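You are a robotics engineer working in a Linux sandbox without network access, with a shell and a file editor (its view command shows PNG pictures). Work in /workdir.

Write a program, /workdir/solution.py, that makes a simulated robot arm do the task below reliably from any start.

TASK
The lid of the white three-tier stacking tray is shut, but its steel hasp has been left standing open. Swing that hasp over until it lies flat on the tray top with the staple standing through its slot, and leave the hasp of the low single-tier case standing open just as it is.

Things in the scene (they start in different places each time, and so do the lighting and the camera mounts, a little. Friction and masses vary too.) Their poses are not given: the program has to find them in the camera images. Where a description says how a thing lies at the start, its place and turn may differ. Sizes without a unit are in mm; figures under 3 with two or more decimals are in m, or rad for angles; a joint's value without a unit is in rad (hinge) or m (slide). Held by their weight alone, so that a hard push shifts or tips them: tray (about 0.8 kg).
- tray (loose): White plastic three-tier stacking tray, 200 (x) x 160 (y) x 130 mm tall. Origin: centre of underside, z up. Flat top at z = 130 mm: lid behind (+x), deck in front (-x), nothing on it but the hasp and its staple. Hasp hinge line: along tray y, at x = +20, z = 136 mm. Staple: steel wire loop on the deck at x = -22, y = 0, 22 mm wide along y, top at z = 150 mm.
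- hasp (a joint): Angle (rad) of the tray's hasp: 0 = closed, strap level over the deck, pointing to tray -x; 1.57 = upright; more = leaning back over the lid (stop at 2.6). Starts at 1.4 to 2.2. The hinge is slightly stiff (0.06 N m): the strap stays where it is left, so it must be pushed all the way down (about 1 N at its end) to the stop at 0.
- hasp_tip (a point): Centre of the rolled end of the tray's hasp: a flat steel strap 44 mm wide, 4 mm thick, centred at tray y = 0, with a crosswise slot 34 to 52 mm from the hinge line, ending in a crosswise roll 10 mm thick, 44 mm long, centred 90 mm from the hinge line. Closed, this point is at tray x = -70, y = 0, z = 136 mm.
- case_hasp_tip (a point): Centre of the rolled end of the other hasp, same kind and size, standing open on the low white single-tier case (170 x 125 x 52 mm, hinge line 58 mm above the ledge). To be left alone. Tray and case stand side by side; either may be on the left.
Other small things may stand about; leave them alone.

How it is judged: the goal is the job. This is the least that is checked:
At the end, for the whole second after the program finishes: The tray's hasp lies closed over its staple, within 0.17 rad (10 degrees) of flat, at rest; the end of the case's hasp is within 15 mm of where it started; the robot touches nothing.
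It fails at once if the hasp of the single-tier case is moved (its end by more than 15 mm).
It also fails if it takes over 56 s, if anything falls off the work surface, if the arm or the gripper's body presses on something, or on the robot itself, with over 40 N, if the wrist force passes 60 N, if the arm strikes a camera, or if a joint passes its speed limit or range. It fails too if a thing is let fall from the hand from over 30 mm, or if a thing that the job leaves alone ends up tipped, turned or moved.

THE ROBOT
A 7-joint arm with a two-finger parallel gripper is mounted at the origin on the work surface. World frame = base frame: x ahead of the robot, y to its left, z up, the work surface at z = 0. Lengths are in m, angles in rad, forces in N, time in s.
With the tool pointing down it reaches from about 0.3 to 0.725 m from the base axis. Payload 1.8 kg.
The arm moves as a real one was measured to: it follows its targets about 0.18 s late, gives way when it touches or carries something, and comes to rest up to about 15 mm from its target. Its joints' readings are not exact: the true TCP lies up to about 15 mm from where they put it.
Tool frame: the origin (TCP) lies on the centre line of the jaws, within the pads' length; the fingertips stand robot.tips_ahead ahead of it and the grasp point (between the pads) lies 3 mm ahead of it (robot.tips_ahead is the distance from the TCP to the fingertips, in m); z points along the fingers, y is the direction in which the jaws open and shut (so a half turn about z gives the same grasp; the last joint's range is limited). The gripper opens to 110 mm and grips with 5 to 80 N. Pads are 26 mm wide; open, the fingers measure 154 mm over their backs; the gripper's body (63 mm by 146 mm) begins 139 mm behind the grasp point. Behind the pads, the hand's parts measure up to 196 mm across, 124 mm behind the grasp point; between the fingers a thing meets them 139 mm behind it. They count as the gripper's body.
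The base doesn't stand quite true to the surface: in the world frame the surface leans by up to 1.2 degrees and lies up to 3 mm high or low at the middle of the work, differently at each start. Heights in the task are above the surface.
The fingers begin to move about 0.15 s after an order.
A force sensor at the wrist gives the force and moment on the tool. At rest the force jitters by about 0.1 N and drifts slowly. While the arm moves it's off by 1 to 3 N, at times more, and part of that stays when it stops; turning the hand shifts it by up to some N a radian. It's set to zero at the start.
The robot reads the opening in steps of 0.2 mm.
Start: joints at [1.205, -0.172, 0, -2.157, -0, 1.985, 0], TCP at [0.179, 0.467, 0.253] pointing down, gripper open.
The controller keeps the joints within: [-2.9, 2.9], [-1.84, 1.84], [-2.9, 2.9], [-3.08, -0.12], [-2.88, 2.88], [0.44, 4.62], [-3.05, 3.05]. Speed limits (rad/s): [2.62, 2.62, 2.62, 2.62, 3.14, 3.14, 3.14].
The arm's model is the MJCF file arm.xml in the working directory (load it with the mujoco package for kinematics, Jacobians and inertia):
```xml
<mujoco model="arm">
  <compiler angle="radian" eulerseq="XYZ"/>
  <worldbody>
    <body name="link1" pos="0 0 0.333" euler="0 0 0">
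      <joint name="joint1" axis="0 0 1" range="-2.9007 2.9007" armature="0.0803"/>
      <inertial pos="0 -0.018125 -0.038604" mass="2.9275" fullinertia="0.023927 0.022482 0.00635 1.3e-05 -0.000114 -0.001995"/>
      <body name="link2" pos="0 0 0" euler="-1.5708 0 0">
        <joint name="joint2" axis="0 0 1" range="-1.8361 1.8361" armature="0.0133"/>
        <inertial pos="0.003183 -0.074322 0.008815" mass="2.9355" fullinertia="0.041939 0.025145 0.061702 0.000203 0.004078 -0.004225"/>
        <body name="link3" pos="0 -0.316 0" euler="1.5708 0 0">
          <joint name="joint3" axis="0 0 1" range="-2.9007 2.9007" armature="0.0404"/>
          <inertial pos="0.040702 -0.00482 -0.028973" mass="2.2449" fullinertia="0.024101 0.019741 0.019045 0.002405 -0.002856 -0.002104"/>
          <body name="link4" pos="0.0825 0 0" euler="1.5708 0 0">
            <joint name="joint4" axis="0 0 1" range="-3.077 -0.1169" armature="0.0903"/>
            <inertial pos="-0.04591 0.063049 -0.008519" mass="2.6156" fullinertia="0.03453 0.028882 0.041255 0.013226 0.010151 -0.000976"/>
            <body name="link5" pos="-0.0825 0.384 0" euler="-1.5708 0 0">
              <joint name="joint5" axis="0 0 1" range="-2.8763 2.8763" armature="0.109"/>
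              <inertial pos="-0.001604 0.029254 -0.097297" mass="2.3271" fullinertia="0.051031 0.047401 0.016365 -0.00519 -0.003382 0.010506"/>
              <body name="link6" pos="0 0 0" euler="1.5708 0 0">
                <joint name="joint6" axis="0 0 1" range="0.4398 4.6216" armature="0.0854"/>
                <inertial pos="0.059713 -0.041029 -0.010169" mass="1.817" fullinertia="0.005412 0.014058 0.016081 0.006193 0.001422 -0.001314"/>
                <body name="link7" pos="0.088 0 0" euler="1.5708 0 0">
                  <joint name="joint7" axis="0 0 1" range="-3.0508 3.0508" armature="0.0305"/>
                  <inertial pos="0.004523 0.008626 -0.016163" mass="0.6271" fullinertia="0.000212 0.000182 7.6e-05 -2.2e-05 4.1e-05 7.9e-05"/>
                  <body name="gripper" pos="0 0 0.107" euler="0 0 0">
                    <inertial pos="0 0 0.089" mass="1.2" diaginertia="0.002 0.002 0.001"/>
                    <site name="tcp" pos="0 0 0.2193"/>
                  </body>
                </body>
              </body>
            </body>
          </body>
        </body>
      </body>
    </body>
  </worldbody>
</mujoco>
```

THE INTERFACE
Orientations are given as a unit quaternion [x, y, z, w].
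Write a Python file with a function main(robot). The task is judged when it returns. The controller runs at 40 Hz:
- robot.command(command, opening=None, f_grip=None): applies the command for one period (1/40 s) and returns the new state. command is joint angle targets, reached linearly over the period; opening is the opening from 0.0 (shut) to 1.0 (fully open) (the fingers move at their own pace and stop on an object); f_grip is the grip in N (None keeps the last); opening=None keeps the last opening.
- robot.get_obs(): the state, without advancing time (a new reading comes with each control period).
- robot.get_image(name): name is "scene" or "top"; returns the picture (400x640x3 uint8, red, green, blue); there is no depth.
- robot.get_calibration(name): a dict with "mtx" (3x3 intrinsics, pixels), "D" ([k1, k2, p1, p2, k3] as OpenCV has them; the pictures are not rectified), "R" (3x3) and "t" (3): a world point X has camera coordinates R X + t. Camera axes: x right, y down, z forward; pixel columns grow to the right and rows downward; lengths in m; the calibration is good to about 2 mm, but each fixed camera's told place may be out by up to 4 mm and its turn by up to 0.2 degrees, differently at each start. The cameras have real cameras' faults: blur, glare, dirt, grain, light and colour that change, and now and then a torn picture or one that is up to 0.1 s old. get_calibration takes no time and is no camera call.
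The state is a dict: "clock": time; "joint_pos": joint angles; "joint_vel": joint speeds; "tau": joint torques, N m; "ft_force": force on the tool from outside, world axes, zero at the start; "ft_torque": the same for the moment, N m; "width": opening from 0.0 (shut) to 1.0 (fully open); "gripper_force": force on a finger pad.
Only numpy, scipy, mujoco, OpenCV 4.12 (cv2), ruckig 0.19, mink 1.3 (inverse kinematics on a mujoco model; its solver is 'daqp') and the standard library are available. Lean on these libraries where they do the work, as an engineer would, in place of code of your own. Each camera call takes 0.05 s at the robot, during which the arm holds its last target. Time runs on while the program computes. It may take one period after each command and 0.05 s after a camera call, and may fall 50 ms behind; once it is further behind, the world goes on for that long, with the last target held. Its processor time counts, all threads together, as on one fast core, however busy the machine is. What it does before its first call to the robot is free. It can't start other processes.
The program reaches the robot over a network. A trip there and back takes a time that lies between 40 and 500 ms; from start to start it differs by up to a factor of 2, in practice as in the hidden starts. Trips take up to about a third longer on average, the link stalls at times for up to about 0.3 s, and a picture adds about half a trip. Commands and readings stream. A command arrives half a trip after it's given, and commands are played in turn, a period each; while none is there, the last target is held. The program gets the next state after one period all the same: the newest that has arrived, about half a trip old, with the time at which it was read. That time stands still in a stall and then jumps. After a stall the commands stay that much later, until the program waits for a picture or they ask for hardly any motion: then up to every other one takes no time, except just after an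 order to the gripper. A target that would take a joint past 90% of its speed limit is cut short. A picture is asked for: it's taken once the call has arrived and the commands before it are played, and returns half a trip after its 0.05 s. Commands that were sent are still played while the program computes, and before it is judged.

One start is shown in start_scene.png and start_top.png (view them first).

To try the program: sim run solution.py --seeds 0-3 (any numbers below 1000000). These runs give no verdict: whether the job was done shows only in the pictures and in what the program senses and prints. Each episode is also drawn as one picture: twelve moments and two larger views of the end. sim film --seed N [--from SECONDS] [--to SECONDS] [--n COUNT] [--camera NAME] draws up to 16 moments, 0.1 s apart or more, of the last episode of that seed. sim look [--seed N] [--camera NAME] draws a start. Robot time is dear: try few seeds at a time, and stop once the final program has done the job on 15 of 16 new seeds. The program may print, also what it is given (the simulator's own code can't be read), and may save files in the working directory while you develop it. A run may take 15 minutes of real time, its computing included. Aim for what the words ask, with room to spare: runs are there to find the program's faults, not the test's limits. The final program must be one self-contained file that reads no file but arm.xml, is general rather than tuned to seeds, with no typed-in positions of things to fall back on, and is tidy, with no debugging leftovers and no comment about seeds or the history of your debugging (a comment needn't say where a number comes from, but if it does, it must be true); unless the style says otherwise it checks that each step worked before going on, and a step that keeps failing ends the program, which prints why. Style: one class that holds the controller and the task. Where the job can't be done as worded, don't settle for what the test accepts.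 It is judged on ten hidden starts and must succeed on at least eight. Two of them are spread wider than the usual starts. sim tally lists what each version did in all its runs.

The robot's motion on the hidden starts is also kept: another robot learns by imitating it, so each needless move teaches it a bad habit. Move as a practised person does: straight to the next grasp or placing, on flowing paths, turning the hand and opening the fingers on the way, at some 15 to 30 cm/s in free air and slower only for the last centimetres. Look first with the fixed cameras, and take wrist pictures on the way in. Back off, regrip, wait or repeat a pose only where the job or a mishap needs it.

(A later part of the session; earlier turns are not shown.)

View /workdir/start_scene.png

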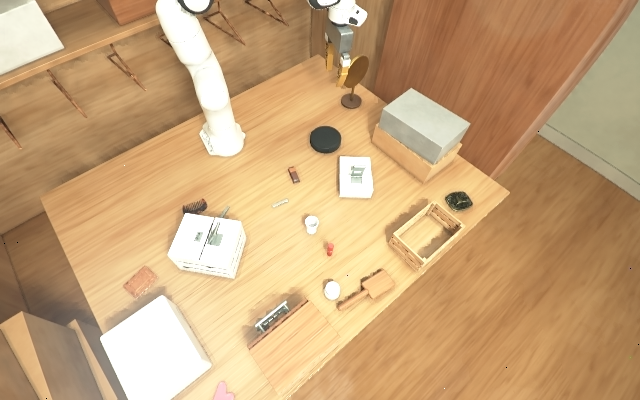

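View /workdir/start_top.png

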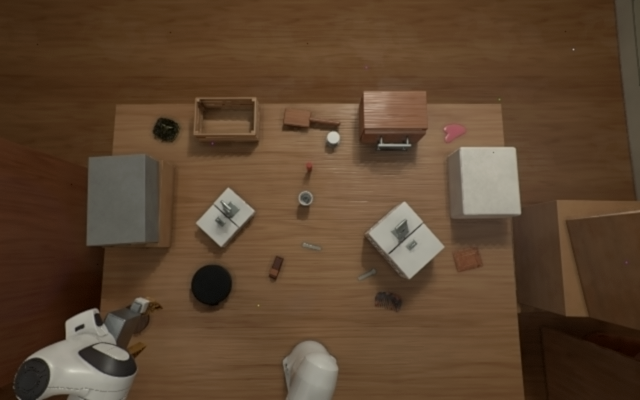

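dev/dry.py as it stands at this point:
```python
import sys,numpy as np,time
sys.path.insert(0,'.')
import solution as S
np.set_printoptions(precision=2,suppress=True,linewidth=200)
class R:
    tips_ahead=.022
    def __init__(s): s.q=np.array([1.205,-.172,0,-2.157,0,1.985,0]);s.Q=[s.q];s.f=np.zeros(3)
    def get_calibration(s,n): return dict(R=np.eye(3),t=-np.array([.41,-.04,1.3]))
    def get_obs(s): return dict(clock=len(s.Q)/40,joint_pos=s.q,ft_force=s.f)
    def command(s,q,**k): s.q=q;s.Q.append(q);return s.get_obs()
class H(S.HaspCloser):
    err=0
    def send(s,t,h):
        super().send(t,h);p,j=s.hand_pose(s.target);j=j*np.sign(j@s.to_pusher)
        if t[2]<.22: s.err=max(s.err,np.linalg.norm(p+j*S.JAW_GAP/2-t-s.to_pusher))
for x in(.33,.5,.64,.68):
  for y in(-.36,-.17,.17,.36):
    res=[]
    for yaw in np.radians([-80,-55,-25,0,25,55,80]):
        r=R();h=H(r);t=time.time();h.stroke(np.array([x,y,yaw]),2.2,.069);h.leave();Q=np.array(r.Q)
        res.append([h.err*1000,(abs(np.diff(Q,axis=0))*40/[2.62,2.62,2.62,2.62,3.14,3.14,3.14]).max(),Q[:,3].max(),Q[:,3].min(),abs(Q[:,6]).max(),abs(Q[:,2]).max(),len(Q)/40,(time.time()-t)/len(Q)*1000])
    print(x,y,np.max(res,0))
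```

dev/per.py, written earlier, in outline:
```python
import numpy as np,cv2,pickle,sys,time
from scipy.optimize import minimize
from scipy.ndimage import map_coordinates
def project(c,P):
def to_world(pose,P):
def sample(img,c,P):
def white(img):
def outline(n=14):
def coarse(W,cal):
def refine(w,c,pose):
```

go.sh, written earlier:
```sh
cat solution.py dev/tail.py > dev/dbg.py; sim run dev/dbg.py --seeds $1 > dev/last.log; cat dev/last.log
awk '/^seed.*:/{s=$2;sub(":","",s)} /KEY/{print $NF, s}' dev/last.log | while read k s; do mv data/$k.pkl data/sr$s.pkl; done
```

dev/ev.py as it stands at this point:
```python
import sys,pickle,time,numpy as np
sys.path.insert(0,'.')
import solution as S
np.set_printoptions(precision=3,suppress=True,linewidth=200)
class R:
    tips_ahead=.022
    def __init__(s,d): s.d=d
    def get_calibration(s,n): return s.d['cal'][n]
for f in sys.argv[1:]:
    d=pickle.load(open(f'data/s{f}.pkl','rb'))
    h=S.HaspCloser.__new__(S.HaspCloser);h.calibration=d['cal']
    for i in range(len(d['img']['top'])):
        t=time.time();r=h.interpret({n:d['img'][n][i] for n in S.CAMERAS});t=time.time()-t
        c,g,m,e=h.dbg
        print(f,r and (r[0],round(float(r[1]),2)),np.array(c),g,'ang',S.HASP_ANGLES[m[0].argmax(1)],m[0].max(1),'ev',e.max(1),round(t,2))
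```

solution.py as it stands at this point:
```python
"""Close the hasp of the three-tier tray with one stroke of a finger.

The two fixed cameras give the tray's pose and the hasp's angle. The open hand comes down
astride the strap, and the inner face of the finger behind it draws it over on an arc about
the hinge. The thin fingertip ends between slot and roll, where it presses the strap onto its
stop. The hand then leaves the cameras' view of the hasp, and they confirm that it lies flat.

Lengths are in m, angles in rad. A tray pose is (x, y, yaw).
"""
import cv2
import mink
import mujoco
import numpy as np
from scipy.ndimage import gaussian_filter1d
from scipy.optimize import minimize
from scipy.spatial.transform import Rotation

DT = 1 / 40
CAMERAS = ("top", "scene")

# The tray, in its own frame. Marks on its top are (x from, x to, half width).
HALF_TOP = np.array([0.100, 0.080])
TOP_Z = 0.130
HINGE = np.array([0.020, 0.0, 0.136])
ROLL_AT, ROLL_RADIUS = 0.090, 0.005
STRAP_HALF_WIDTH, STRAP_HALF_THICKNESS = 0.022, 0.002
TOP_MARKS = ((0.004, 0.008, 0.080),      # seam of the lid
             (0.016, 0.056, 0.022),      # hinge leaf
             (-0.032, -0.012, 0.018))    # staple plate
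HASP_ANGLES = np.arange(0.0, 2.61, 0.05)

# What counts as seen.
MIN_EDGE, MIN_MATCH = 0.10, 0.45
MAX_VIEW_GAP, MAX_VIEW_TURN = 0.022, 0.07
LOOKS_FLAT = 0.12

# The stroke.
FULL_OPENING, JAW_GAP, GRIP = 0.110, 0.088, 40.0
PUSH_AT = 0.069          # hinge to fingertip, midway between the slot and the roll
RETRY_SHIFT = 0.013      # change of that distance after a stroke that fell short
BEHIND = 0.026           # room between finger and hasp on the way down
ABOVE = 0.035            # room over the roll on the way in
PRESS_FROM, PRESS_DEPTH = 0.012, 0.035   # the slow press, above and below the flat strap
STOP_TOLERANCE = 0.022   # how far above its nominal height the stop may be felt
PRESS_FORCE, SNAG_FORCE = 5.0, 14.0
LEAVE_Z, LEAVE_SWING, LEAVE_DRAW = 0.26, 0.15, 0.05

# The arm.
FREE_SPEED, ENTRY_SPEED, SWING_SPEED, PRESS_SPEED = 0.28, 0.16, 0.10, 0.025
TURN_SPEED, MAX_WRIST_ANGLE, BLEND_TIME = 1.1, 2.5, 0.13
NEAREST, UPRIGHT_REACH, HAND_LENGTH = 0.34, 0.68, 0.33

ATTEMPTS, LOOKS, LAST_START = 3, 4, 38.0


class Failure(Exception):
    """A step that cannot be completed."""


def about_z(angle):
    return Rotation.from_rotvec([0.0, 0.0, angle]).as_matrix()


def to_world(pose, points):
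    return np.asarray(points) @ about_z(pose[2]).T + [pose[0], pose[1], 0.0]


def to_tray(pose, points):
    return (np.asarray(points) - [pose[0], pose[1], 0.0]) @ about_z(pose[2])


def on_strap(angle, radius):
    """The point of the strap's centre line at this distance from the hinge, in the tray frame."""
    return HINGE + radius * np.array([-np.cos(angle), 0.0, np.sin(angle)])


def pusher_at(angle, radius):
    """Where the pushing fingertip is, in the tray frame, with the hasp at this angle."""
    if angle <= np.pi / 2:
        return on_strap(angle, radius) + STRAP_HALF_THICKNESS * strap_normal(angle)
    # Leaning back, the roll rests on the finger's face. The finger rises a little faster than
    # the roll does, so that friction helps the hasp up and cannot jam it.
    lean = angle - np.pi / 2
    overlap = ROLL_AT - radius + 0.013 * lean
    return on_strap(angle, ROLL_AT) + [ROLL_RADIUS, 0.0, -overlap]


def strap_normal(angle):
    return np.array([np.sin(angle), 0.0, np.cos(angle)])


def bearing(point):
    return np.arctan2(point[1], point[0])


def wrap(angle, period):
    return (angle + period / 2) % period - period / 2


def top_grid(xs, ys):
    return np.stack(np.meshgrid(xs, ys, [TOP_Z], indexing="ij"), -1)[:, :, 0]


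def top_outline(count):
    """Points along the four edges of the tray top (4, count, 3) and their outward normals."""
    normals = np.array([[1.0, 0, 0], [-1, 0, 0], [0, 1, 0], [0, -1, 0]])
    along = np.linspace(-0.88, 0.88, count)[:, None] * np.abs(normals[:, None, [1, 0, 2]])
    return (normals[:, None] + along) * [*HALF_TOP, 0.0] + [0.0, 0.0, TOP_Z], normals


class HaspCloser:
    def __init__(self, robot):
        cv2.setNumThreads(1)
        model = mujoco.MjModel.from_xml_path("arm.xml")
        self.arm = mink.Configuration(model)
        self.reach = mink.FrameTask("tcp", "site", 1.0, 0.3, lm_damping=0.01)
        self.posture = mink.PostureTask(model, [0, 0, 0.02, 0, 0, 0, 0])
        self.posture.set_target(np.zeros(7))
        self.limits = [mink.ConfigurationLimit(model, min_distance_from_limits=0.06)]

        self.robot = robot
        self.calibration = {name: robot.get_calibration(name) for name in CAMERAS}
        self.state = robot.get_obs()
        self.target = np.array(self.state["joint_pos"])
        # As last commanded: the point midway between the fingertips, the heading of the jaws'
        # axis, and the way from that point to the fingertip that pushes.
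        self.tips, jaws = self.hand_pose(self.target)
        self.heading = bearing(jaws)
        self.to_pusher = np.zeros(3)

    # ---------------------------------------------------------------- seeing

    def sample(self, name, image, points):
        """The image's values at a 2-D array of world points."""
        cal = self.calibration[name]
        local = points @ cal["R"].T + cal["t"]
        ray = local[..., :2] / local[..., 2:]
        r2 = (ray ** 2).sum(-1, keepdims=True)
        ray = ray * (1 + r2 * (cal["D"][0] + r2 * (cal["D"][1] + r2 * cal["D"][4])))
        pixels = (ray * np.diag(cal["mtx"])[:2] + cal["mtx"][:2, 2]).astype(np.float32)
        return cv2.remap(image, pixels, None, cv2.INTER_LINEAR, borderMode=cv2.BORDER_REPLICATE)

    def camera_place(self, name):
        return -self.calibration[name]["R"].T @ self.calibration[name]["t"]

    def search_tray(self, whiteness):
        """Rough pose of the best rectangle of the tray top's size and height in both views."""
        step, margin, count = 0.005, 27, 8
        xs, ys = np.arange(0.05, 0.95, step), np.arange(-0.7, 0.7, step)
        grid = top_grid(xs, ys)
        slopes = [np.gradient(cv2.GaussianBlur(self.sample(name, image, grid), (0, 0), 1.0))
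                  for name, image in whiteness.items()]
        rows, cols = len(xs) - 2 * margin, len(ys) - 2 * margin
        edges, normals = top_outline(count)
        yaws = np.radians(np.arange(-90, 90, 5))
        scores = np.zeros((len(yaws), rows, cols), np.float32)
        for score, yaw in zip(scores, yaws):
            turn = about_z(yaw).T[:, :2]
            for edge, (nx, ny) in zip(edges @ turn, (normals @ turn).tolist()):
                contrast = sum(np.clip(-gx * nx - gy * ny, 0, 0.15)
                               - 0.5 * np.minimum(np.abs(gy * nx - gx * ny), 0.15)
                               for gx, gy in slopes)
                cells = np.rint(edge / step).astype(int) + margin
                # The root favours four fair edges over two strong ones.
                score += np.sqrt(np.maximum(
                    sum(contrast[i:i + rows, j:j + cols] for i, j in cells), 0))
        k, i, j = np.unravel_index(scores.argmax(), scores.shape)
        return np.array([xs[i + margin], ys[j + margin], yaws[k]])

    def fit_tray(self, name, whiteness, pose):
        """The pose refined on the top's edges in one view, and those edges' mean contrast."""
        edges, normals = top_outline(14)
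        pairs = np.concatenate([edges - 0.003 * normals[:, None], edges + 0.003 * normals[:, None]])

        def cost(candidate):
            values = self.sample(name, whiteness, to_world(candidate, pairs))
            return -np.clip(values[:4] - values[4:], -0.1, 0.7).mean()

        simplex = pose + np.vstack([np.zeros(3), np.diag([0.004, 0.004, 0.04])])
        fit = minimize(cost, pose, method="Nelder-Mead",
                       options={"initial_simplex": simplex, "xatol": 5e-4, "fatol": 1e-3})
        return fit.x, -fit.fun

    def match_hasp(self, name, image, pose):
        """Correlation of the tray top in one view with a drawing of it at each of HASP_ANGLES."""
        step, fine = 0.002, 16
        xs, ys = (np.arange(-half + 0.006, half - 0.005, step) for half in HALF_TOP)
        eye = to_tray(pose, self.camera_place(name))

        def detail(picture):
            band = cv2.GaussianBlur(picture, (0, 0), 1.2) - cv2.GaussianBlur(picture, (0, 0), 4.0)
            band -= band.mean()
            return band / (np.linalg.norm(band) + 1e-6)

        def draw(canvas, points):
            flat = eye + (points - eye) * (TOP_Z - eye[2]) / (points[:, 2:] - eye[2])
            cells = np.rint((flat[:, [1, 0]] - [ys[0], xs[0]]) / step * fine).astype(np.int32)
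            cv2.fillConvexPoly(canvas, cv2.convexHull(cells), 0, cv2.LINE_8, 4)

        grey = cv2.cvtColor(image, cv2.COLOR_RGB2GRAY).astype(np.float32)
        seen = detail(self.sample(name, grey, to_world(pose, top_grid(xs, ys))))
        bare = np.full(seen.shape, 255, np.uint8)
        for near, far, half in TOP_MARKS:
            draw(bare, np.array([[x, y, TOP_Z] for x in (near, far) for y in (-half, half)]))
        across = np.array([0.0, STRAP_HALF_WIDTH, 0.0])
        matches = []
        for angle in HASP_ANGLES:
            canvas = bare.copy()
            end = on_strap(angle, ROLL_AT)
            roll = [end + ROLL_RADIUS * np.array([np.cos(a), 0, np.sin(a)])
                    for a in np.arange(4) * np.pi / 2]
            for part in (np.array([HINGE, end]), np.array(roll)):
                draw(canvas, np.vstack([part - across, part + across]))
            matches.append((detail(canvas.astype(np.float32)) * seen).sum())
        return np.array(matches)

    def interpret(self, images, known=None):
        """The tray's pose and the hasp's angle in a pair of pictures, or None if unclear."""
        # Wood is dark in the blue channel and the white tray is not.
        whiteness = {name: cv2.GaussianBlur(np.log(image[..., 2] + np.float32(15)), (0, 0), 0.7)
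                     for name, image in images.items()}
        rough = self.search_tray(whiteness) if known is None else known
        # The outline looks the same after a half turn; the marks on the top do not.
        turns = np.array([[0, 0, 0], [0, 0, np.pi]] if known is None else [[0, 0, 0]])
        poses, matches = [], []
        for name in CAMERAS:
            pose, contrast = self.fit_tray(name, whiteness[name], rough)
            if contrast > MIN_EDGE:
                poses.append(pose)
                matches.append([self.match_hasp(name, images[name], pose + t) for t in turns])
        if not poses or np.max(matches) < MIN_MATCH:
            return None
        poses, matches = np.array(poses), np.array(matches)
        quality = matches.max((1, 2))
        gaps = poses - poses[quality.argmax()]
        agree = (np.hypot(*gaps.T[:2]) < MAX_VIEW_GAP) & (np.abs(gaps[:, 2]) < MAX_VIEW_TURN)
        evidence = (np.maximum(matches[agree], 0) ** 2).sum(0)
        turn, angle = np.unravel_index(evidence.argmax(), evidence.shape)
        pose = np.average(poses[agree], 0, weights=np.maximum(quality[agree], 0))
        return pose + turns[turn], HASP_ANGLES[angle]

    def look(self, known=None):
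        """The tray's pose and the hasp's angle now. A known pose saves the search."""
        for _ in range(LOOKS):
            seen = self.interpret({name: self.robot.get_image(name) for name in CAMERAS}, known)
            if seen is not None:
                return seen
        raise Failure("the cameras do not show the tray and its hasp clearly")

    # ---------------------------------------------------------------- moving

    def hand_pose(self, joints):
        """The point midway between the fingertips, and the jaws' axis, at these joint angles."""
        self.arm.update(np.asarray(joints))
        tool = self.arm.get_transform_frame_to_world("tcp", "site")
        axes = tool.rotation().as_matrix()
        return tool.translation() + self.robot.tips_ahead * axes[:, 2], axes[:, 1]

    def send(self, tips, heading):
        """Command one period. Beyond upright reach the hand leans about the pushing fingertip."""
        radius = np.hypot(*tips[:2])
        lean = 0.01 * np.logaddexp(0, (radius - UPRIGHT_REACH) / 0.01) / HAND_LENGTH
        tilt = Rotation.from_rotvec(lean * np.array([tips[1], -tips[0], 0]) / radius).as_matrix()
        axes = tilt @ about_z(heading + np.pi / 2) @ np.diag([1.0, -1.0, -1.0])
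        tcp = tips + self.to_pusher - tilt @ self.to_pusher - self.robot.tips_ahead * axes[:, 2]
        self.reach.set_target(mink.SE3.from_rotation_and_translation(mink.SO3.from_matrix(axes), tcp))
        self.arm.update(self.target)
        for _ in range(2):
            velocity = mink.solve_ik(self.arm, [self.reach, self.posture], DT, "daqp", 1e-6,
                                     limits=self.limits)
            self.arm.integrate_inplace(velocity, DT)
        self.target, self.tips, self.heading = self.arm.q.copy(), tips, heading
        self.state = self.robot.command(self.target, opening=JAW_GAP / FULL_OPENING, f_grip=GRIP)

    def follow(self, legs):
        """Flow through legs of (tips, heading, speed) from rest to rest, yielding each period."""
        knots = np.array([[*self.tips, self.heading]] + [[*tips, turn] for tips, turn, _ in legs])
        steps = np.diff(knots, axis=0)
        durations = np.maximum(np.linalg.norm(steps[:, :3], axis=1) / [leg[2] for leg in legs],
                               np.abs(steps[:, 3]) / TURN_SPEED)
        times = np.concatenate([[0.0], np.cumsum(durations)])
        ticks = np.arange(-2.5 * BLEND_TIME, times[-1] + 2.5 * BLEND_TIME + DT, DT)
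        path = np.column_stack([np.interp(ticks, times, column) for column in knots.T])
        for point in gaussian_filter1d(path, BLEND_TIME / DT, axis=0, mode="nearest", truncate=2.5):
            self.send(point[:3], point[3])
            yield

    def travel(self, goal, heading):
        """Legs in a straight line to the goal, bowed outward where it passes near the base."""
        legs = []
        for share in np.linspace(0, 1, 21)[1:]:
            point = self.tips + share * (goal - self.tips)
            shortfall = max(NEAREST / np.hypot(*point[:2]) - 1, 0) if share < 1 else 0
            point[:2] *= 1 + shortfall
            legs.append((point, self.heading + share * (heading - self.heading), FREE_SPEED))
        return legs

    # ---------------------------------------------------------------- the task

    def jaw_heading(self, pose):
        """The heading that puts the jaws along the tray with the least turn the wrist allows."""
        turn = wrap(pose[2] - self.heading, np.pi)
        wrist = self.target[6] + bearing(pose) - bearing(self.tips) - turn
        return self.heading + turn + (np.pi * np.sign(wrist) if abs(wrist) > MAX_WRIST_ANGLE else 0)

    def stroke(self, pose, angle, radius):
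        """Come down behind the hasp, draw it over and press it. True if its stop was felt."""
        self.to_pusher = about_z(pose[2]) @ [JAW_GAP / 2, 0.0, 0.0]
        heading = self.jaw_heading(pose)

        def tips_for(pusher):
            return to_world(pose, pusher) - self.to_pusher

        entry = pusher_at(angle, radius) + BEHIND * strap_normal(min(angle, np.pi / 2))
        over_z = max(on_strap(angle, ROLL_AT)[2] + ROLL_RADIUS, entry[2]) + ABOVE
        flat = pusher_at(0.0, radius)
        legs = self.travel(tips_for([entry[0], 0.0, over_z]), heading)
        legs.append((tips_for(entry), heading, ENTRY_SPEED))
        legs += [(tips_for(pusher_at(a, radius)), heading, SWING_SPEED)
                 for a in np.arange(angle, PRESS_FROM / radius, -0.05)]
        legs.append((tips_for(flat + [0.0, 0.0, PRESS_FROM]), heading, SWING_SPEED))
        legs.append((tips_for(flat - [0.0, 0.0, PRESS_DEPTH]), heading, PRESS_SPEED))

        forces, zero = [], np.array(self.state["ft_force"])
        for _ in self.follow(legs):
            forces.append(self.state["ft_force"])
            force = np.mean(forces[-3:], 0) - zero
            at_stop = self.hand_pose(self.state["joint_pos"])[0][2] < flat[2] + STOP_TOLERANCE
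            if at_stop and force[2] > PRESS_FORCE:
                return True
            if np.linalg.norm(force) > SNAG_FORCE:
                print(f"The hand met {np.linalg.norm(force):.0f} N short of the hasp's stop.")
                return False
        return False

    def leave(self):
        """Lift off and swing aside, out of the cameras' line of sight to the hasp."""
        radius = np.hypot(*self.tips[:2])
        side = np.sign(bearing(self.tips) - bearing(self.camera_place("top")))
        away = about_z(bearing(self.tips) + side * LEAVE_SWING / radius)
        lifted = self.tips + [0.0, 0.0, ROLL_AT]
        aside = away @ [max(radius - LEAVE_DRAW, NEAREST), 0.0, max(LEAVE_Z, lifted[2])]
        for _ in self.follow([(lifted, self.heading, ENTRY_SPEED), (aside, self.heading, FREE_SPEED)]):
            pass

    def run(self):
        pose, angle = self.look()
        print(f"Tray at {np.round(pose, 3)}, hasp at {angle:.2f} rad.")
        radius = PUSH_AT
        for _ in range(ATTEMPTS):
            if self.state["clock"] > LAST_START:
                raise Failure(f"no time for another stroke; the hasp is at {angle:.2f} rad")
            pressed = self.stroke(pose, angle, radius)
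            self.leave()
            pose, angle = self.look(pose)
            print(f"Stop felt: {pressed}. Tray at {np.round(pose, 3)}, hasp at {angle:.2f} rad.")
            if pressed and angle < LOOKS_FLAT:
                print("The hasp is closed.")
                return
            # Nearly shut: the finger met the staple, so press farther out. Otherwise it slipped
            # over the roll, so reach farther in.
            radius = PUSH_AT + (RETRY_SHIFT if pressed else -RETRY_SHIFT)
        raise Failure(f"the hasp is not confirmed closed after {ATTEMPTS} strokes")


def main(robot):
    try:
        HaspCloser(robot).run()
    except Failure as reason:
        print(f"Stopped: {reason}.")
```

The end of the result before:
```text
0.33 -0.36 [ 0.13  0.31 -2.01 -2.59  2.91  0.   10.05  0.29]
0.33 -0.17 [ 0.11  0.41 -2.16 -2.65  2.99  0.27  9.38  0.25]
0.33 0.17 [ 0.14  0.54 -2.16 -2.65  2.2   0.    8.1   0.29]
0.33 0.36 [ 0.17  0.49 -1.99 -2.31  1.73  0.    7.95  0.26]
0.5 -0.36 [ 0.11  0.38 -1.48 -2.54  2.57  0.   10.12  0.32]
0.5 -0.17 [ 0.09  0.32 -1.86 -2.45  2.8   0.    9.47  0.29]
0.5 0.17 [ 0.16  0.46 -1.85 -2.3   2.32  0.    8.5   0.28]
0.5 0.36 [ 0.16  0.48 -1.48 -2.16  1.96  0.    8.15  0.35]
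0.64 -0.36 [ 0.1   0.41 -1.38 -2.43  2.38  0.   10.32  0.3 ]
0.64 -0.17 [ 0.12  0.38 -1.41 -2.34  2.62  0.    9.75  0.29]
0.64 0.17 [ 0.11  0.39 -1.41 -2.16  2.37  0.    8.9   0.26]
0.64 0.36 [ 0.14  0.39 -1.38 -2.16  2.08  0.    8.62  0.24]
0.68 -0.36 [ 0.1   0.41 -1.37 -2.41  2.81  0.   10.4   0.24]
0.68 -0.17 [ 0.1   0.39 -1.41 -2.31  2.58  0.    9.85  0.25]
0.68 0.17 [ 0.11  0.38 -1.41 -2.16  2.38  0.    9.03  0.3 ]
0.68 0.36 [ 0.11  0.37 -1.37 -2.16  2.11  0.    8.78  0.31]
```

```bash
cd /workdir; sed -i 's/BLEND_TIME = 1.1, 2.5,/BLEND_TIME = 1.1, 2.2,/' solution.py; python dev/dry.py | head -2; sh dev/go.sh 5,3 
cat > dev/pl.py <<'E'
import sys,pickle,numpy as np,cv2
sys.path.insert(0,'.');sys.path.insert(0,'dev')
import solution as S
from per import project
np.set_printoptions(precision=1,suppress=True,linewidth=200)
rows=[]
for f in sys.argv[1:]:
    d=pickle.load(open(f'data/sr{f}.pkl','rb'));L=d['log'];pose,ang=d['looks'][0][1]
    c=S.to_tray(pose,L[:,1:4])+[.044,0,0]
    j=L[:,11:14]*np.sign(L[-1,11:14]@S.about_z(pose[2])[:,0])
    m=S.to_tray(pose,L[:,4:7]+j*L[:,10:11]*.055);F=L[:,7:10]@S.about_z(pose[2])
    im=np.full((400,800,3),255,'u1');P=lambda p:(int(200+p[0]*1800),int(380-(p[2]-.1)*1800))
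    cv2.rectangle(im,P([-.1,0,.13]),P([.1,0,.09]),(0,0,0))
    for a in(0,ang): cv2.line(im,P(S.HINGE),P(S.on_strap(a,.09)),(120,120,120),7);cv2.circle(im,P(S.on_strap(a,.09)),9,(120,120,120),-1)
    cv2.line(im,P([-.022,0,.13]),P([-.022,0,.15]),(0,0,0),5)
    i0=np.argmax((abs(c[:,1])<.03)&(abs(c[:,0])<.15))
    for A,col in((c,(0,0,255)),(m,(255,0,0))):
        for p in A[i0:]: 
            if p[0]<.11: cv2.circle(im,P(p),2,col,-1)
    for k in range(-5,20,5): cv2.line(im,(400,300-k*15),(800,300-k*15),(200,200,200))
    n=len(L)-i0
    for k,col in enumerate(((255,0,0),(0,160,0),(0,0,255))):
        cv2.polylines(im,[np.c_[400+np.arange(n)*400/n,300-F[i0:,k]*15].astype('i4')],False,col)
    cv2.polylines(im,[np.c_[400+np.arange(n)*400/n,300-(m[i0:,2]-.138)*1500].astype('i4')],False,(0,0,0))
    cv2.putText(im,f,(10,20),0,.7,(0,0,0))
    a=np.arange(.125,-.125,-.000625);G=S.top_grid(a,a);col=[im]
    for nme in S.CAMERAS:
        uv=project(d['cal'][nme],S.to_world(pose,G)).astype('f')
        col.append(cv2.remap(d['looks'][-1][0][nme],uv[...,0],uv[...,1],cv2.INTER_CUBIC))
    rows.append(np.hstack(col));k=F[:,2].argmax();p2=d['looks'][-1][1]
    print(f,'press at',m[k]*1000,'cmd min z',round(c[:,2].min()*1000),'F',F[k],'y err',round(abs(m[i0+40:k,1]).max()*1000),'shift',p2 and (p2[0]-pose)*[1000,1000,57],'looks',len(d['looks']))
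cv2.imwrite('dev/o.png',np.vstack(rows)[...,::-1])
E
python dev/pl.py 5 3
```

View /workdir/dev/o.png

```text
0.33 -0.36 [ 0.13  0.31 -2.01 -2.59  2.42  0.   10.05  0.31]
0.33 -0.17 [ 0.18  0.32 -2.16 -2.65  2.71  0.    9.38  0.26]
seed 5: ran (10.76 s, 0.05 s of it while the program computed)
  peaks (forces smoothed over 0.04 s; joint_speed as a share of its limit): {'wrist_N': 10.84, 'joint_speed': 0.31}
  printed:
    Tray at [ 0.405 -0.264 -0.619], hasp at 2.20 rad.
    Stop felt: True. Tray at [ 0.406 -0.265 -0.617], hasp at 0.00 rad.
    The hasp is closed.
    KEY 37690311
seed 3: ran (10.5 s, 0.06 s of it while the program computed)
  peaks (forces smoothed over 0.04 s; joint_speed as a share of its limit): {'wrist_N': 11.55, 'joint_speed': 0.31}
  printed:
    Tray at [ 0.39  -0.23   0.045], hasp at 1.45 rad.
    Stop felt: True. Tray at [ 0.39  -0.23   0.044], hasp at 0.00 rad.
    The hasp is closed.
    KEY 31030401
seed 3 drawn, picture: /workdir/pics/film_11_3.png
seed 5 drawn, picture: /workdir/pics/film_11_5.png
2 run
5 press at [-44.9   0.1 138.8] cmd min z 125 F [-3.8 -0.1 10.2] y err 2 shift [ 0.6 -0.1  0.1] looks 2
3 press at [-44.8   0.8 135.2] cmd min z 117 F [-3.4  2.3 10.9] y err 1 shift [ 0.3 -0.  -0. ] looks 2
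```

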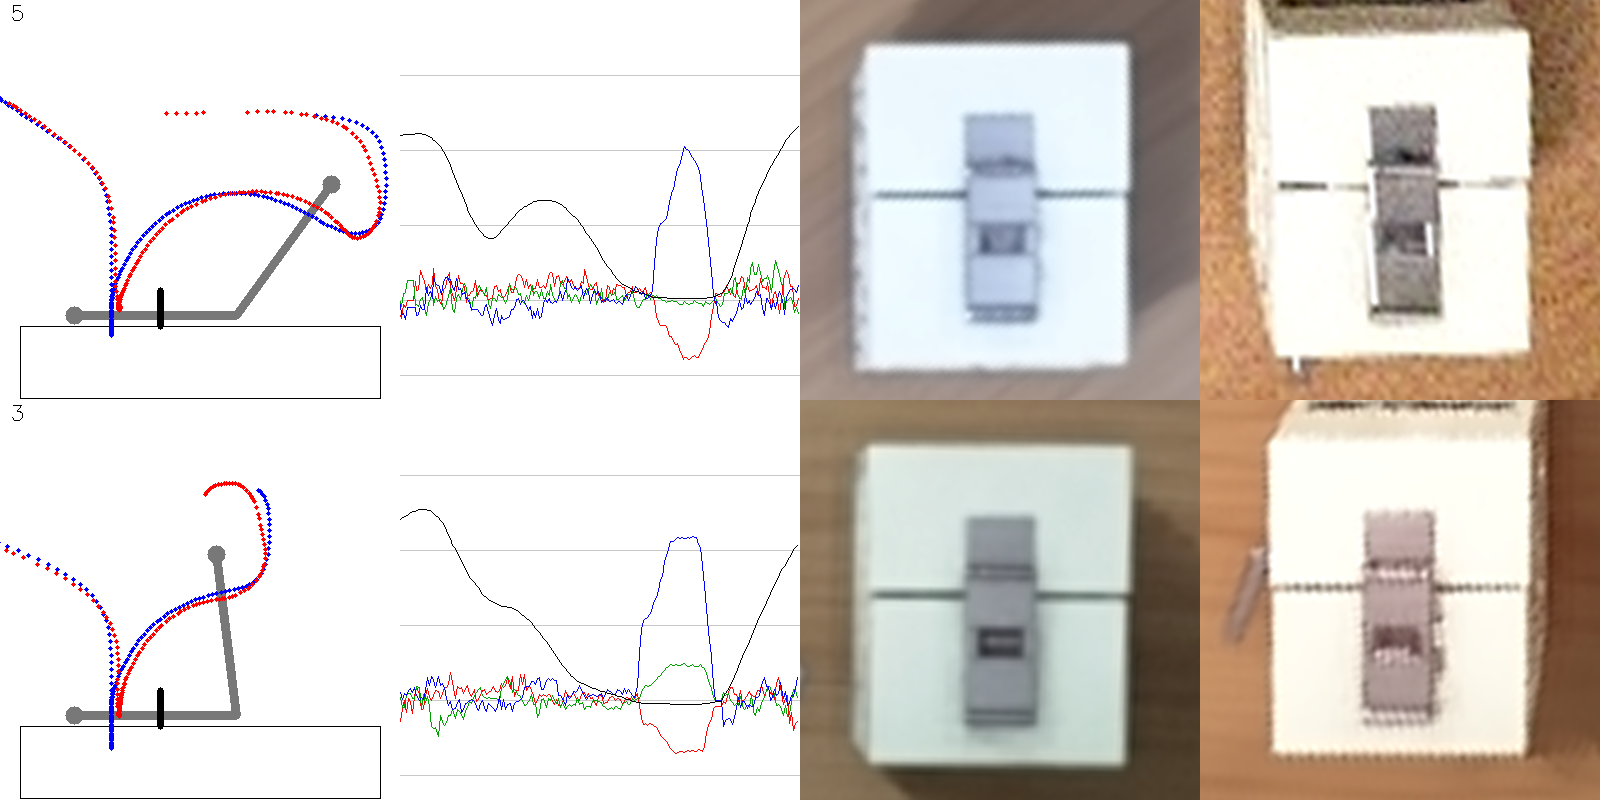

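```bash
cd /workdir; sim film --seed 5 --from 3.5 --to 9.5 --n 16
```

View /workdir/pics/film_11_5.png

```text
picture: /workdir/pics/part_0_5.png
```

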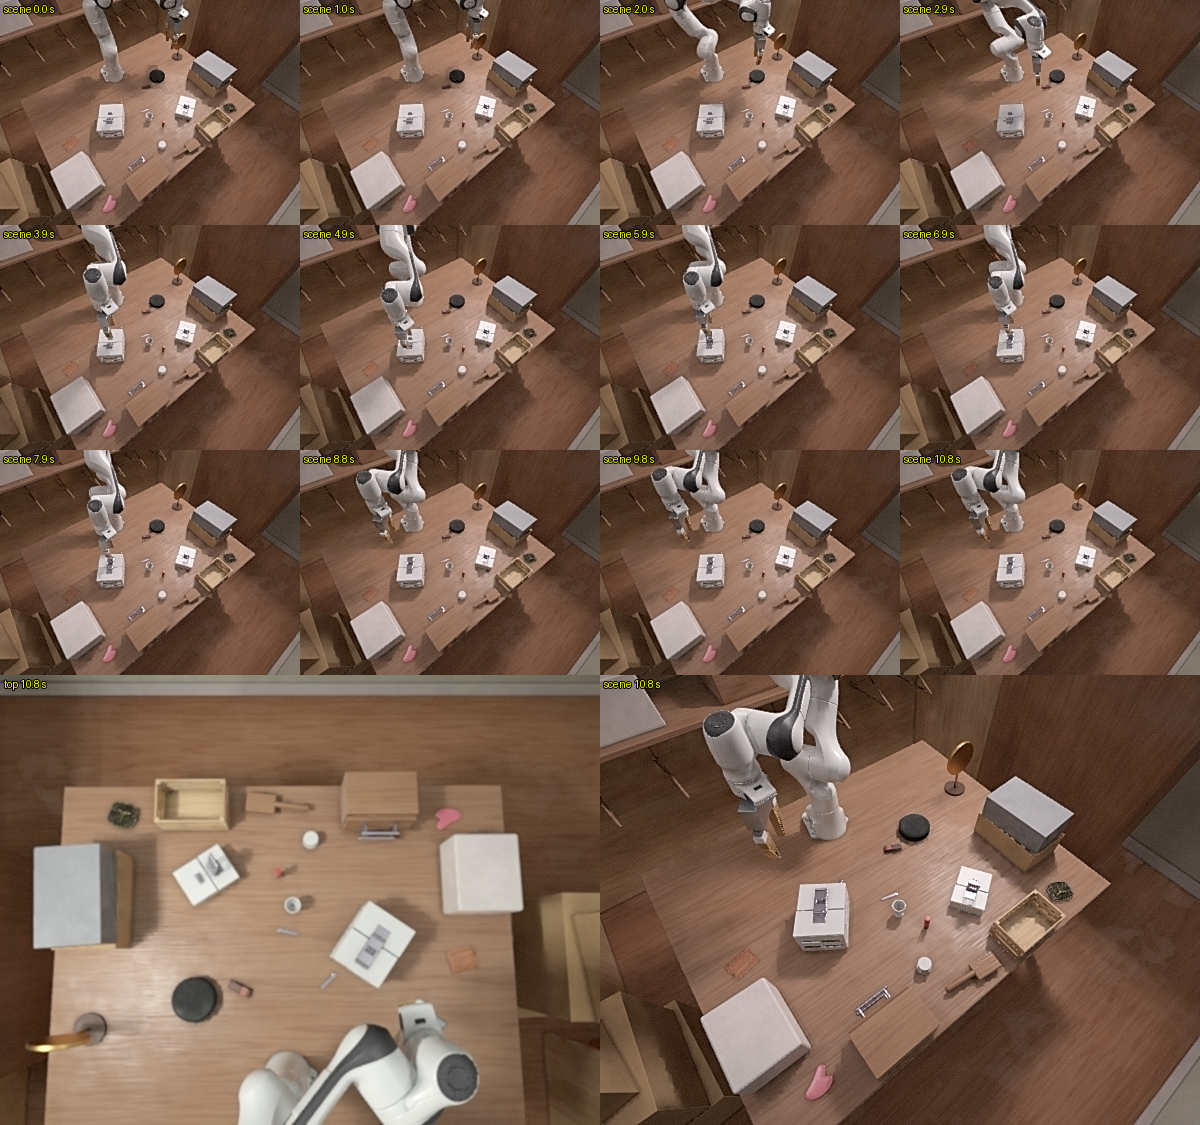

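```bash
cd /workdir; python - <<'E'
import pickle,numpy as np,cv2
cal=pickle.load(open('data/s0.pkl','rb'))['cal']
def tri(a,b):
    P=[np.c_[cal[n]['R'],cal[n]['t']] for n in('top','scene')]
    u=[cv2.undistortPoints(np.array([[p]],float),cal[n]['mtx'],cal[n]['D'])[0,0] for p,n in((a,'top'),(b,'scene'))]
    X=cv2.triangulatePoints(*P,*u)[:,0];return (X[:3]/X[3]).round(3)
print(tri((137,243),(389,109)),tri((137,151),(449,149)),tri((79,153),(480,122)),'white',tri((464,214),(165,287)))
E
sed -i 's/^PUSH_AT = .*/PUSH_AT = 0.071          # hinge to fingertip, about midway between the slot and the roll/; s/^LEAVE_Z, LEAVE_SWING, LEAVE_DRAW = .*/LEAVE_Z, LEAVE_SWING, LEAVE_DRAW = 0.26, 0.09, 0.04/' solution.py; sh dev/go.sh 0,1,6,4; python dev/pl.py 0 1 6 4
```

View /workdir/dev/o.png

```text
[0.406 0.512 0.186] [0.693 0.517 0.208] [0.683 0.685 0.232] white [ 0.499 -0.527  0.112]
seed 0: ran (9.43 s, 0.06 s of it while the program computed)
  peaks (forces smoothed over 0.04 s; joint_speed as a share of its limit): {'wrist_N': 7.67, 'joint_speed': 0.28}
  printed:
    Tray at [ 0.623  0.225 -0.916], hasp at 2.25 rad.
    Stop felt: True. Tray at [ 0.623  0.225 -0.913], hasp at 0.00 rad.
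    The hasp is closed.
    KEY 44141094
seed 1: ran (20.81 s)
  peaks (forces smoothed over 0.04 s; joint_speed as a share of its limit): {'wrist_N': 11.01, 'joint_speed': 0.26}
  printed:
    Tray at [ 0.591 -0.184  0.927], hasp at 1.45 rad.
    Stop felt: True. Tray at [ 0.592 -0.184  0.924], hasp at 0.30 rad.
    Stop felt: True. Tray at [ 0.591 -0.184  0.928], hasp at 1.80 rad.
    Stop felt: True. Tray at [ 0.591 -0.184  0.927], hasp at 0.30 rad.
    Stopped the hasp is not confirmed closed after 3 strokes
    KEY 23452045
seed 6: ran (7.9 s, 0.05 s of it while the program computed)
  peaks (forces smoothed over 0.04 s; joint_speed as a share of its limit): {'wrist_N': 7.02, 'joint_speed': 0.26}
  printed:
    Tray at [ 0.479  0.317 -0.057], hasp at 1.50 rad.
    Stop felt: True. Tray at [ 0.479  0.317 -0.057], hasp at 0.05 rad.
    The hasp is closed.
    KEY 55584039
seed 4: ran (9.6 s, 0.06 s of it while the program computed)
  peaks (forces smoothed over 0.04 s; joint_speed as a share of its limit): {'wrist_N': 12.74, 'joint_speed': 0.22}
  printed:
    Tray at [ 0.558  0.185 -0.628], hasp at 1.85 rad.
    Stop felt: True. Tray at [ 0.558  0.185 -0.627], hasp at 0.00 rad.
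    The hasp is closed.
    KEY 33684345
seed 0 drawn, picture: /workdir/pics/film_15_0.png
seed 1 drawn, picture: /workdir/pics/film_15_1.png
seed 4 drawn, picture: /workdir/pics/film_15_4.png
seed 6 drawn, picture: /workdir/pics/film_15_6.png
4 run
0 press at [-46.5   4.8 150.9] cmd min z 137 F [ 0.6 -1.7  7.6] y err 11 shift [0.2 0.2 0.2] looks 2
1 press at [-60.4  -0.  143.5] cmd min z 123 F [-0.8  3.6 10.7] y err 23 shift [ 0.2 -0.2 -0. ] looks 4
6 press at [-41.8   2.6 149.2] cmd min z 137 F [-0.9 -1.7  7.5] y err 4 shift [ 0.3 -0.3 -0. ] looks 2
4 press at [-45.1   4.  145.9] cmd min z 125 F [-1.9 -2.8 12.4] y err 9 shift [-0.2  0.1  0. ] looks 2
```

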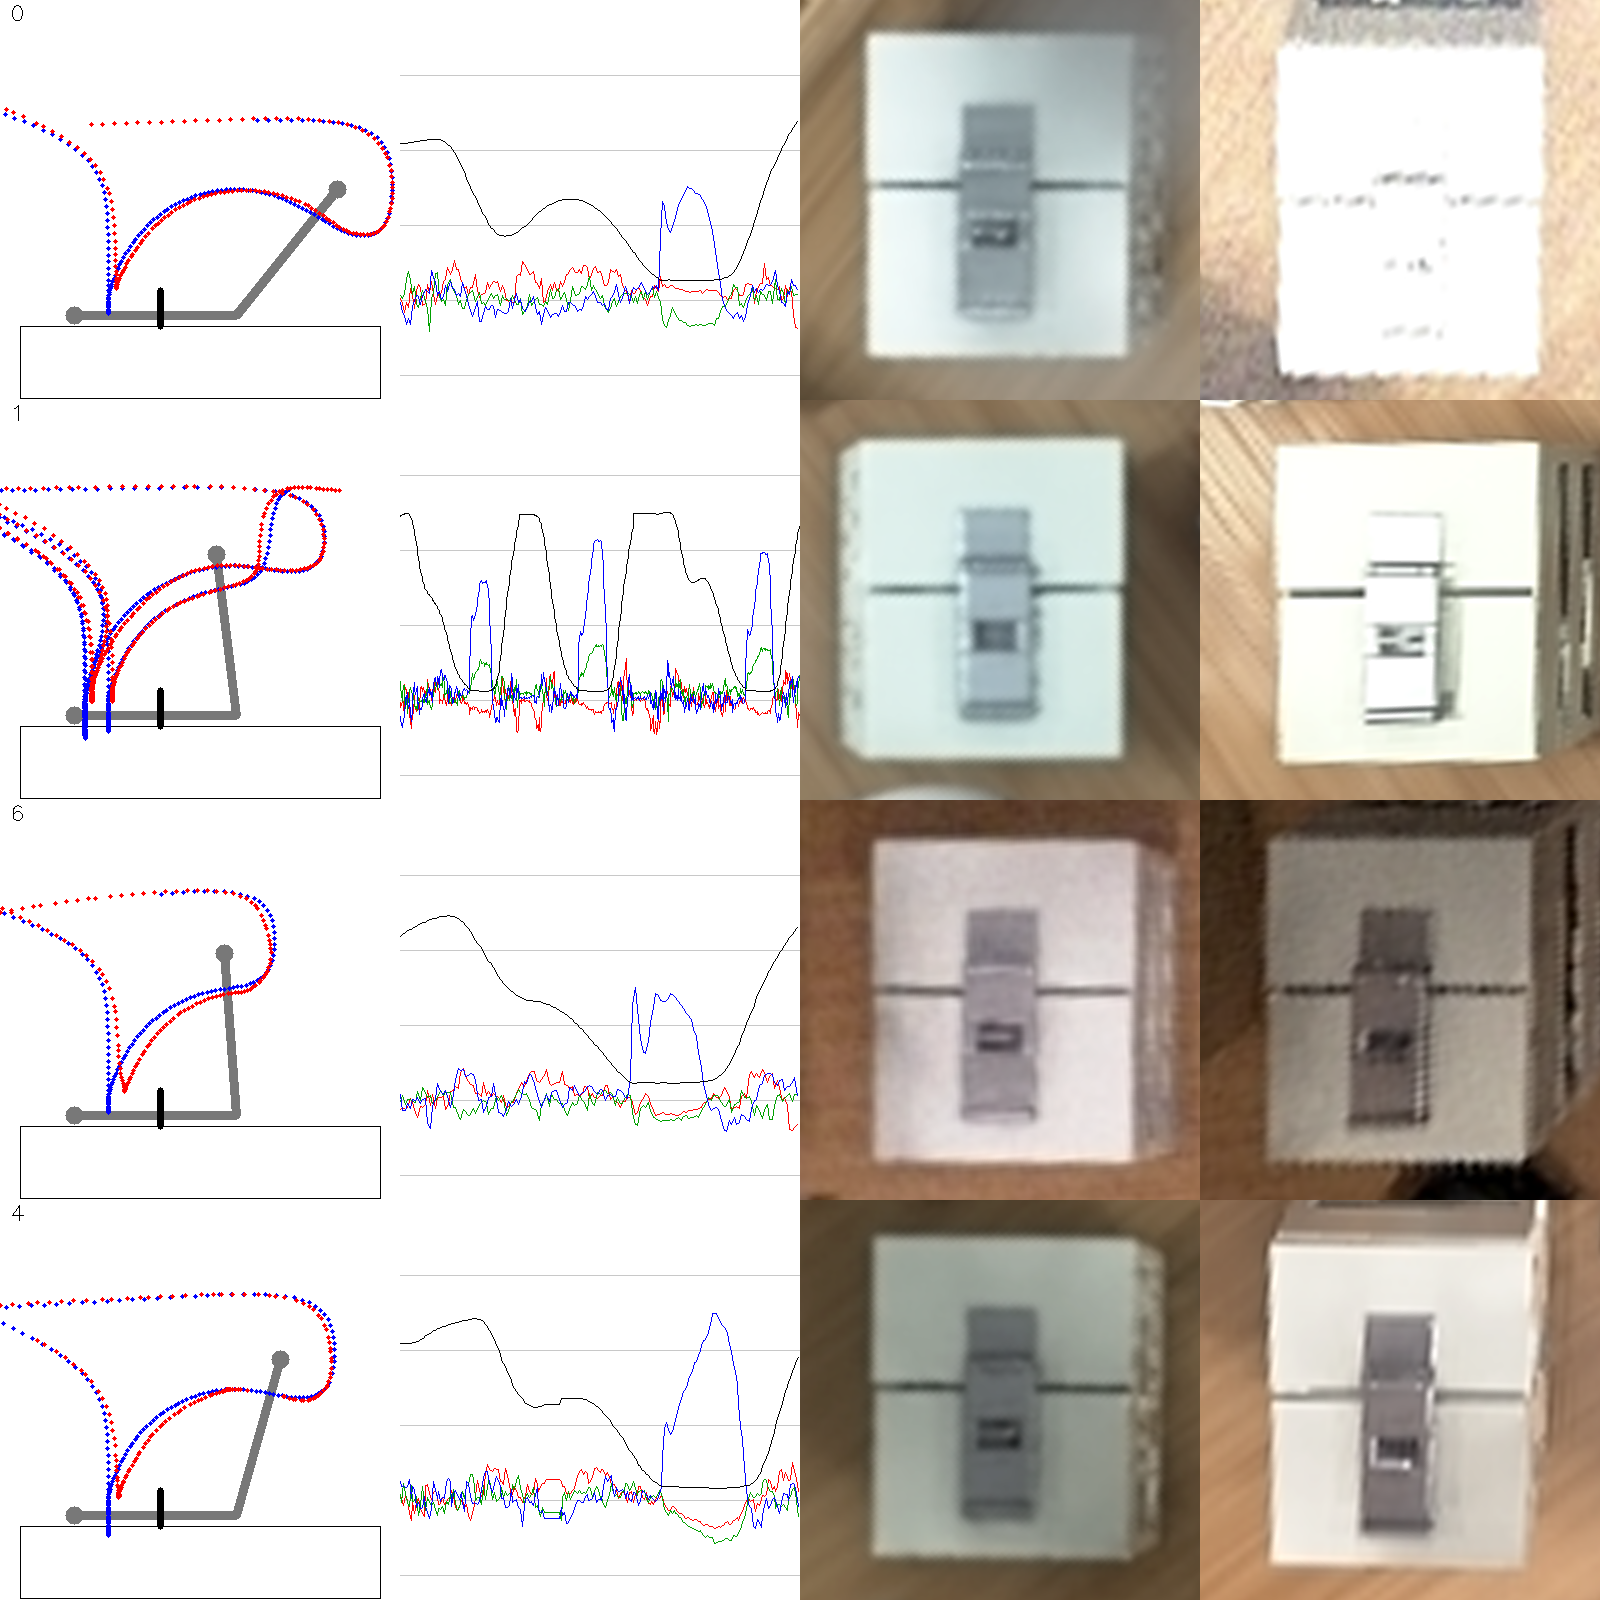

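```bash
cd /workdir; python - <<'E'
s=open('solution.py').read()
a=s.index('    def match_hasp');b=s.index('    def interpret')
s=s[:a]+'''    def match_hasp(self, name, image, pose):
        """How well a drawing of the tray top at each of HASP_ANGLES explains one view (0 to 1).

        Steel may show dark or mirror the light, so each part's shade is fitted to the picture.
        """
        step = 0.001
        xs, ys = (np.arange(0.006 - half, half - 0.006, step) for half in HALF_TOP)
        eye = to_tray(pose, self.camera_place(name))

        def detail(picture):
            small = cv2.resize(picture, None, fx=0.5, fy=0.5, interpolation=cv2.INTER_AREA)
            sharp = cv2.GaussianBlur(small.astype(np.float32), (5, 5), 1.0)
            return sharp - cv2.blur(sharp, (11, 11))

        def draw(canvas, points, part):
            flat = eye + (points - eye) * (TOP_Z - eye[2]) / (points[:, 2:] - eye[2])
            cells = np.rint((flat[:, [1, 0]] - [ys[0], xs[0]]) / step).astype(np.int32)
            hull = cv2.convexHull(cells)
            cv2.fillConvexPoly(canvas, hull, PAINT[part])
            if part != "seam":
                cv2.polylines(canvas, [hull], True, PAINT["rim"], 2)

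        grey = cv2.cvtColor(image, cv2.COLOR_RGB2GRAY).astype(np.float32)
        seen = detail(self.sample(name, grey, to_world(pose, top_grid(xs, ys)))).ravel()
        seen /= np.linalg.norm(seen) + 1e-6
        bare = np.zeros((len(xs), len(ys), len(PAINT)), np.uint8)
        for part, near, far, half in TOP_MARKS:
            draw(bare, np.array([[x, y, TOP_Z] for x in (near, far) for y in (-half, half)]), part)
        across = np.array([0.0, STRAP_HALF_WIDTH - step, 0.0])
        section = ROLL_RADIUS * np.array([strap_normal(a) for a in np.arange(6) * np.pi / 3])
        matches = []
        for angle in HASP_ANGLES:
            canvas = bare.copy()
            end = on_strap(angle, ROLL_AT)
            for profile in (np.array([HINGE, end]), end + 0.8 * section):
                draw(canvas, np.vstack([profile - across, profile + across]), "strap")
            parts = detail(canvas).reshape(-1, len(PAINT))
            overlap = parts.T @ seen
            matches.append(overlap @ np.linalg.solve(parts.T @ parts + np.eye(len(PAINT)), overlap))
        return np.array(matches)

'''+s[b:]
a=s.index('TOP_MARKS =');b=s.index('HASP_ANGLES =')
s=s[:a]+'''TOP_MARKS = (("seam", 0.005, 0.007, 0.080),       # between lid and deck
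             ("plate", 0.017, 0.055, 0.021),      # the hinge's leaf
             ("plate", -0.031, -0.013, 0.017))    # under the staple
PAINT = dict(zip(("seam", "plate", "strap", "rim"), (255 * np.eye(4)).tolist()))
'''+s[b:]
s=s.replace("evidence = (np.maximum(matches[agree], 0) ** 2).sum(0)","evidence = matches[agree].sum(0)").replace("weights=np.maximum(quality[agree], 0)","weights=quality[agree]")
s=s.replace("(x from, x to, half width)","(part, x from, x to, half width)")
open('solution.py','w').write(s)
E
cat > dev/ev.py <<'E'
import sys,pickle,time,numpy as np,cv2
sys.path.insert(0,'.');cv2.setNumThreads(1)
import solution as S
np.set_printoptions(precision=2,suppress=True,linewidth=220)
class H(S.HaspCloser):
    def __init__(s,c): s.calibration=c
    def match_hasp(s,n,i,p):
        m=super().match_hasp(n,i,p);s.m.append((n,m));return m
    def fit_tray(s,*a):
        r=super().fit_tray(*a);s.c.append(r[1]);return r
for f in sys.argv[1:]:
    d=pickle.load(open(f'data/s{f}.pkl','rb'));h=H(d['cal']);known=None
    for i in range(len(d['img']['top']) if f[0]=='r' else 1):
        h.m=[];h.c=[];t=time.time();r=h.interpret({n:d['img'][n][i] for n in S.CAMERAS},known);t=time.time()-t
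        print(f,i,r and round(float(r[1]),2),np.array(h.c),' '.join('%s:%.2f(%.2f)'%(n[0],S.HASP_ANGLES[m.argmax()],m.max()) for n,m in h.m),'%.2fs'%t,*([m[:7] for n,m in h.m] if known is not None else []))
        if r: known=r[0]
E
python dev/ev.py 2 7 r0 r1 r3 r4 r5 r6
```

```text
2 0 1.95 [0.48 0.34] t:1.95(0.72) t:1.35(0.09) s:1.95(0.40) s:0.80(0.08) 0.13s
7 0 1.8 [0.49 0.38] t:1.75(0.69) t:1.85(0.11) s:1.80(0.80) s:0.95(0.07) 0.12s
r0 0 2.25 [0.35 0.22] t:2.20(0.68) t:1.30(0.09) s:2.25(0.47) s:1.10(0.20) 0.13s
r0 1 0.05 [0.33 0.17] t:0.00(0.68) s:2.25(0.34) 0.04s [0.68 0.67 0.66 0.64 0.62 0.6  0.59] [0.23 0.25 0.26 0.24 0.24 0.24 0.24]
r1 0 1.4 [0.47 0.48] t:1.45(0.73) t:2.60(0.12) s:1.40(0.55) s:1.30(0.04) 0.12s
r1 1 0.05 [0.38 0.45] t:0.25(0.53) s:0.00(0.52) 0.04s [0.51 0.51 0.52 0.53 0.53 0.53 0.53] [0.52 0.52 0.49 0.47 0.45 0.44 0.43]
r1 2 0.05 [0.42 0.46] t:0.25(0.54) s:0.00(0.52) 0.04s [0.52 0.52 0.53 0.54 0.54 0.54 0.54] [0.52 0.51 0.49 0.46 0.44 0.43 0.43]
r1 3 0.0 [0.42 0.44] t:0.25(0.55) s:0.00(0.51) 0.04s [0.52 0.53 0.54 0.54 0.54 0.55 0.54] [0.51 0.51 0.48 0.46 0.44 0.43 0.42]
r3 0 1.45 [0.48 0.38] t:1.45(0.83) t:1.65(0.11) s:1.55(0.49) s:1.20(0.13) 0.12s
r3 1 0.0 [0.48 0.4 ] t:0.05(0.68) s:0.00(0.45) 0.04s [0.68 0.68 0.68 0.67 0.67 0.65 0.63] [0.45 0.42 0.37 0.34 0.32 0.3  0.28]
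r4 0 1.85 [0.44 0.31] t:1.85(0.73) t:1.65(0.15) s:1.80(0.68) s:0.20(0.14) 0.12s
r4 1 0.05 [0.45 0.29] t:0.00(0.70) s:0.05(0.60) 0.03s [0.7  0.7  0.69 0.68 0.67 0.65 0.64] [0.6  0.6  0.55 0.56 0.57 0.57 0.56]
r5 0 2.2 [0.38 0.38] t:2.30(0.77) t:1.65(0.05) s:2.20(0.61) s:0.25(0.06) 0.11s
r5 1 0.0 [0.37 0.4 ] t:0.05(0.64) s:0.30(0.49) 0.03s [0.64 0.64 0.64 0.63 0.62 0.59 0.55] [0.47 0.45 0.45 0.44 0.45 0.48 0.49]
r6 0 1.5 [0.45 0.41] t:1.50(0.77) t:1.40(0.11) s:1.50(0.62) s:0.85(0.08) 0.11s
r6 1 0.0 [0.45 0.43] t:0.05(0.70) s:0.00(0.56) 0.04s [0.7  0.7  0.68 0.66 0.64 0.61 0.6 ] [0.56 0.54 0.49 0.44 0.42 0.4  0.39]
```

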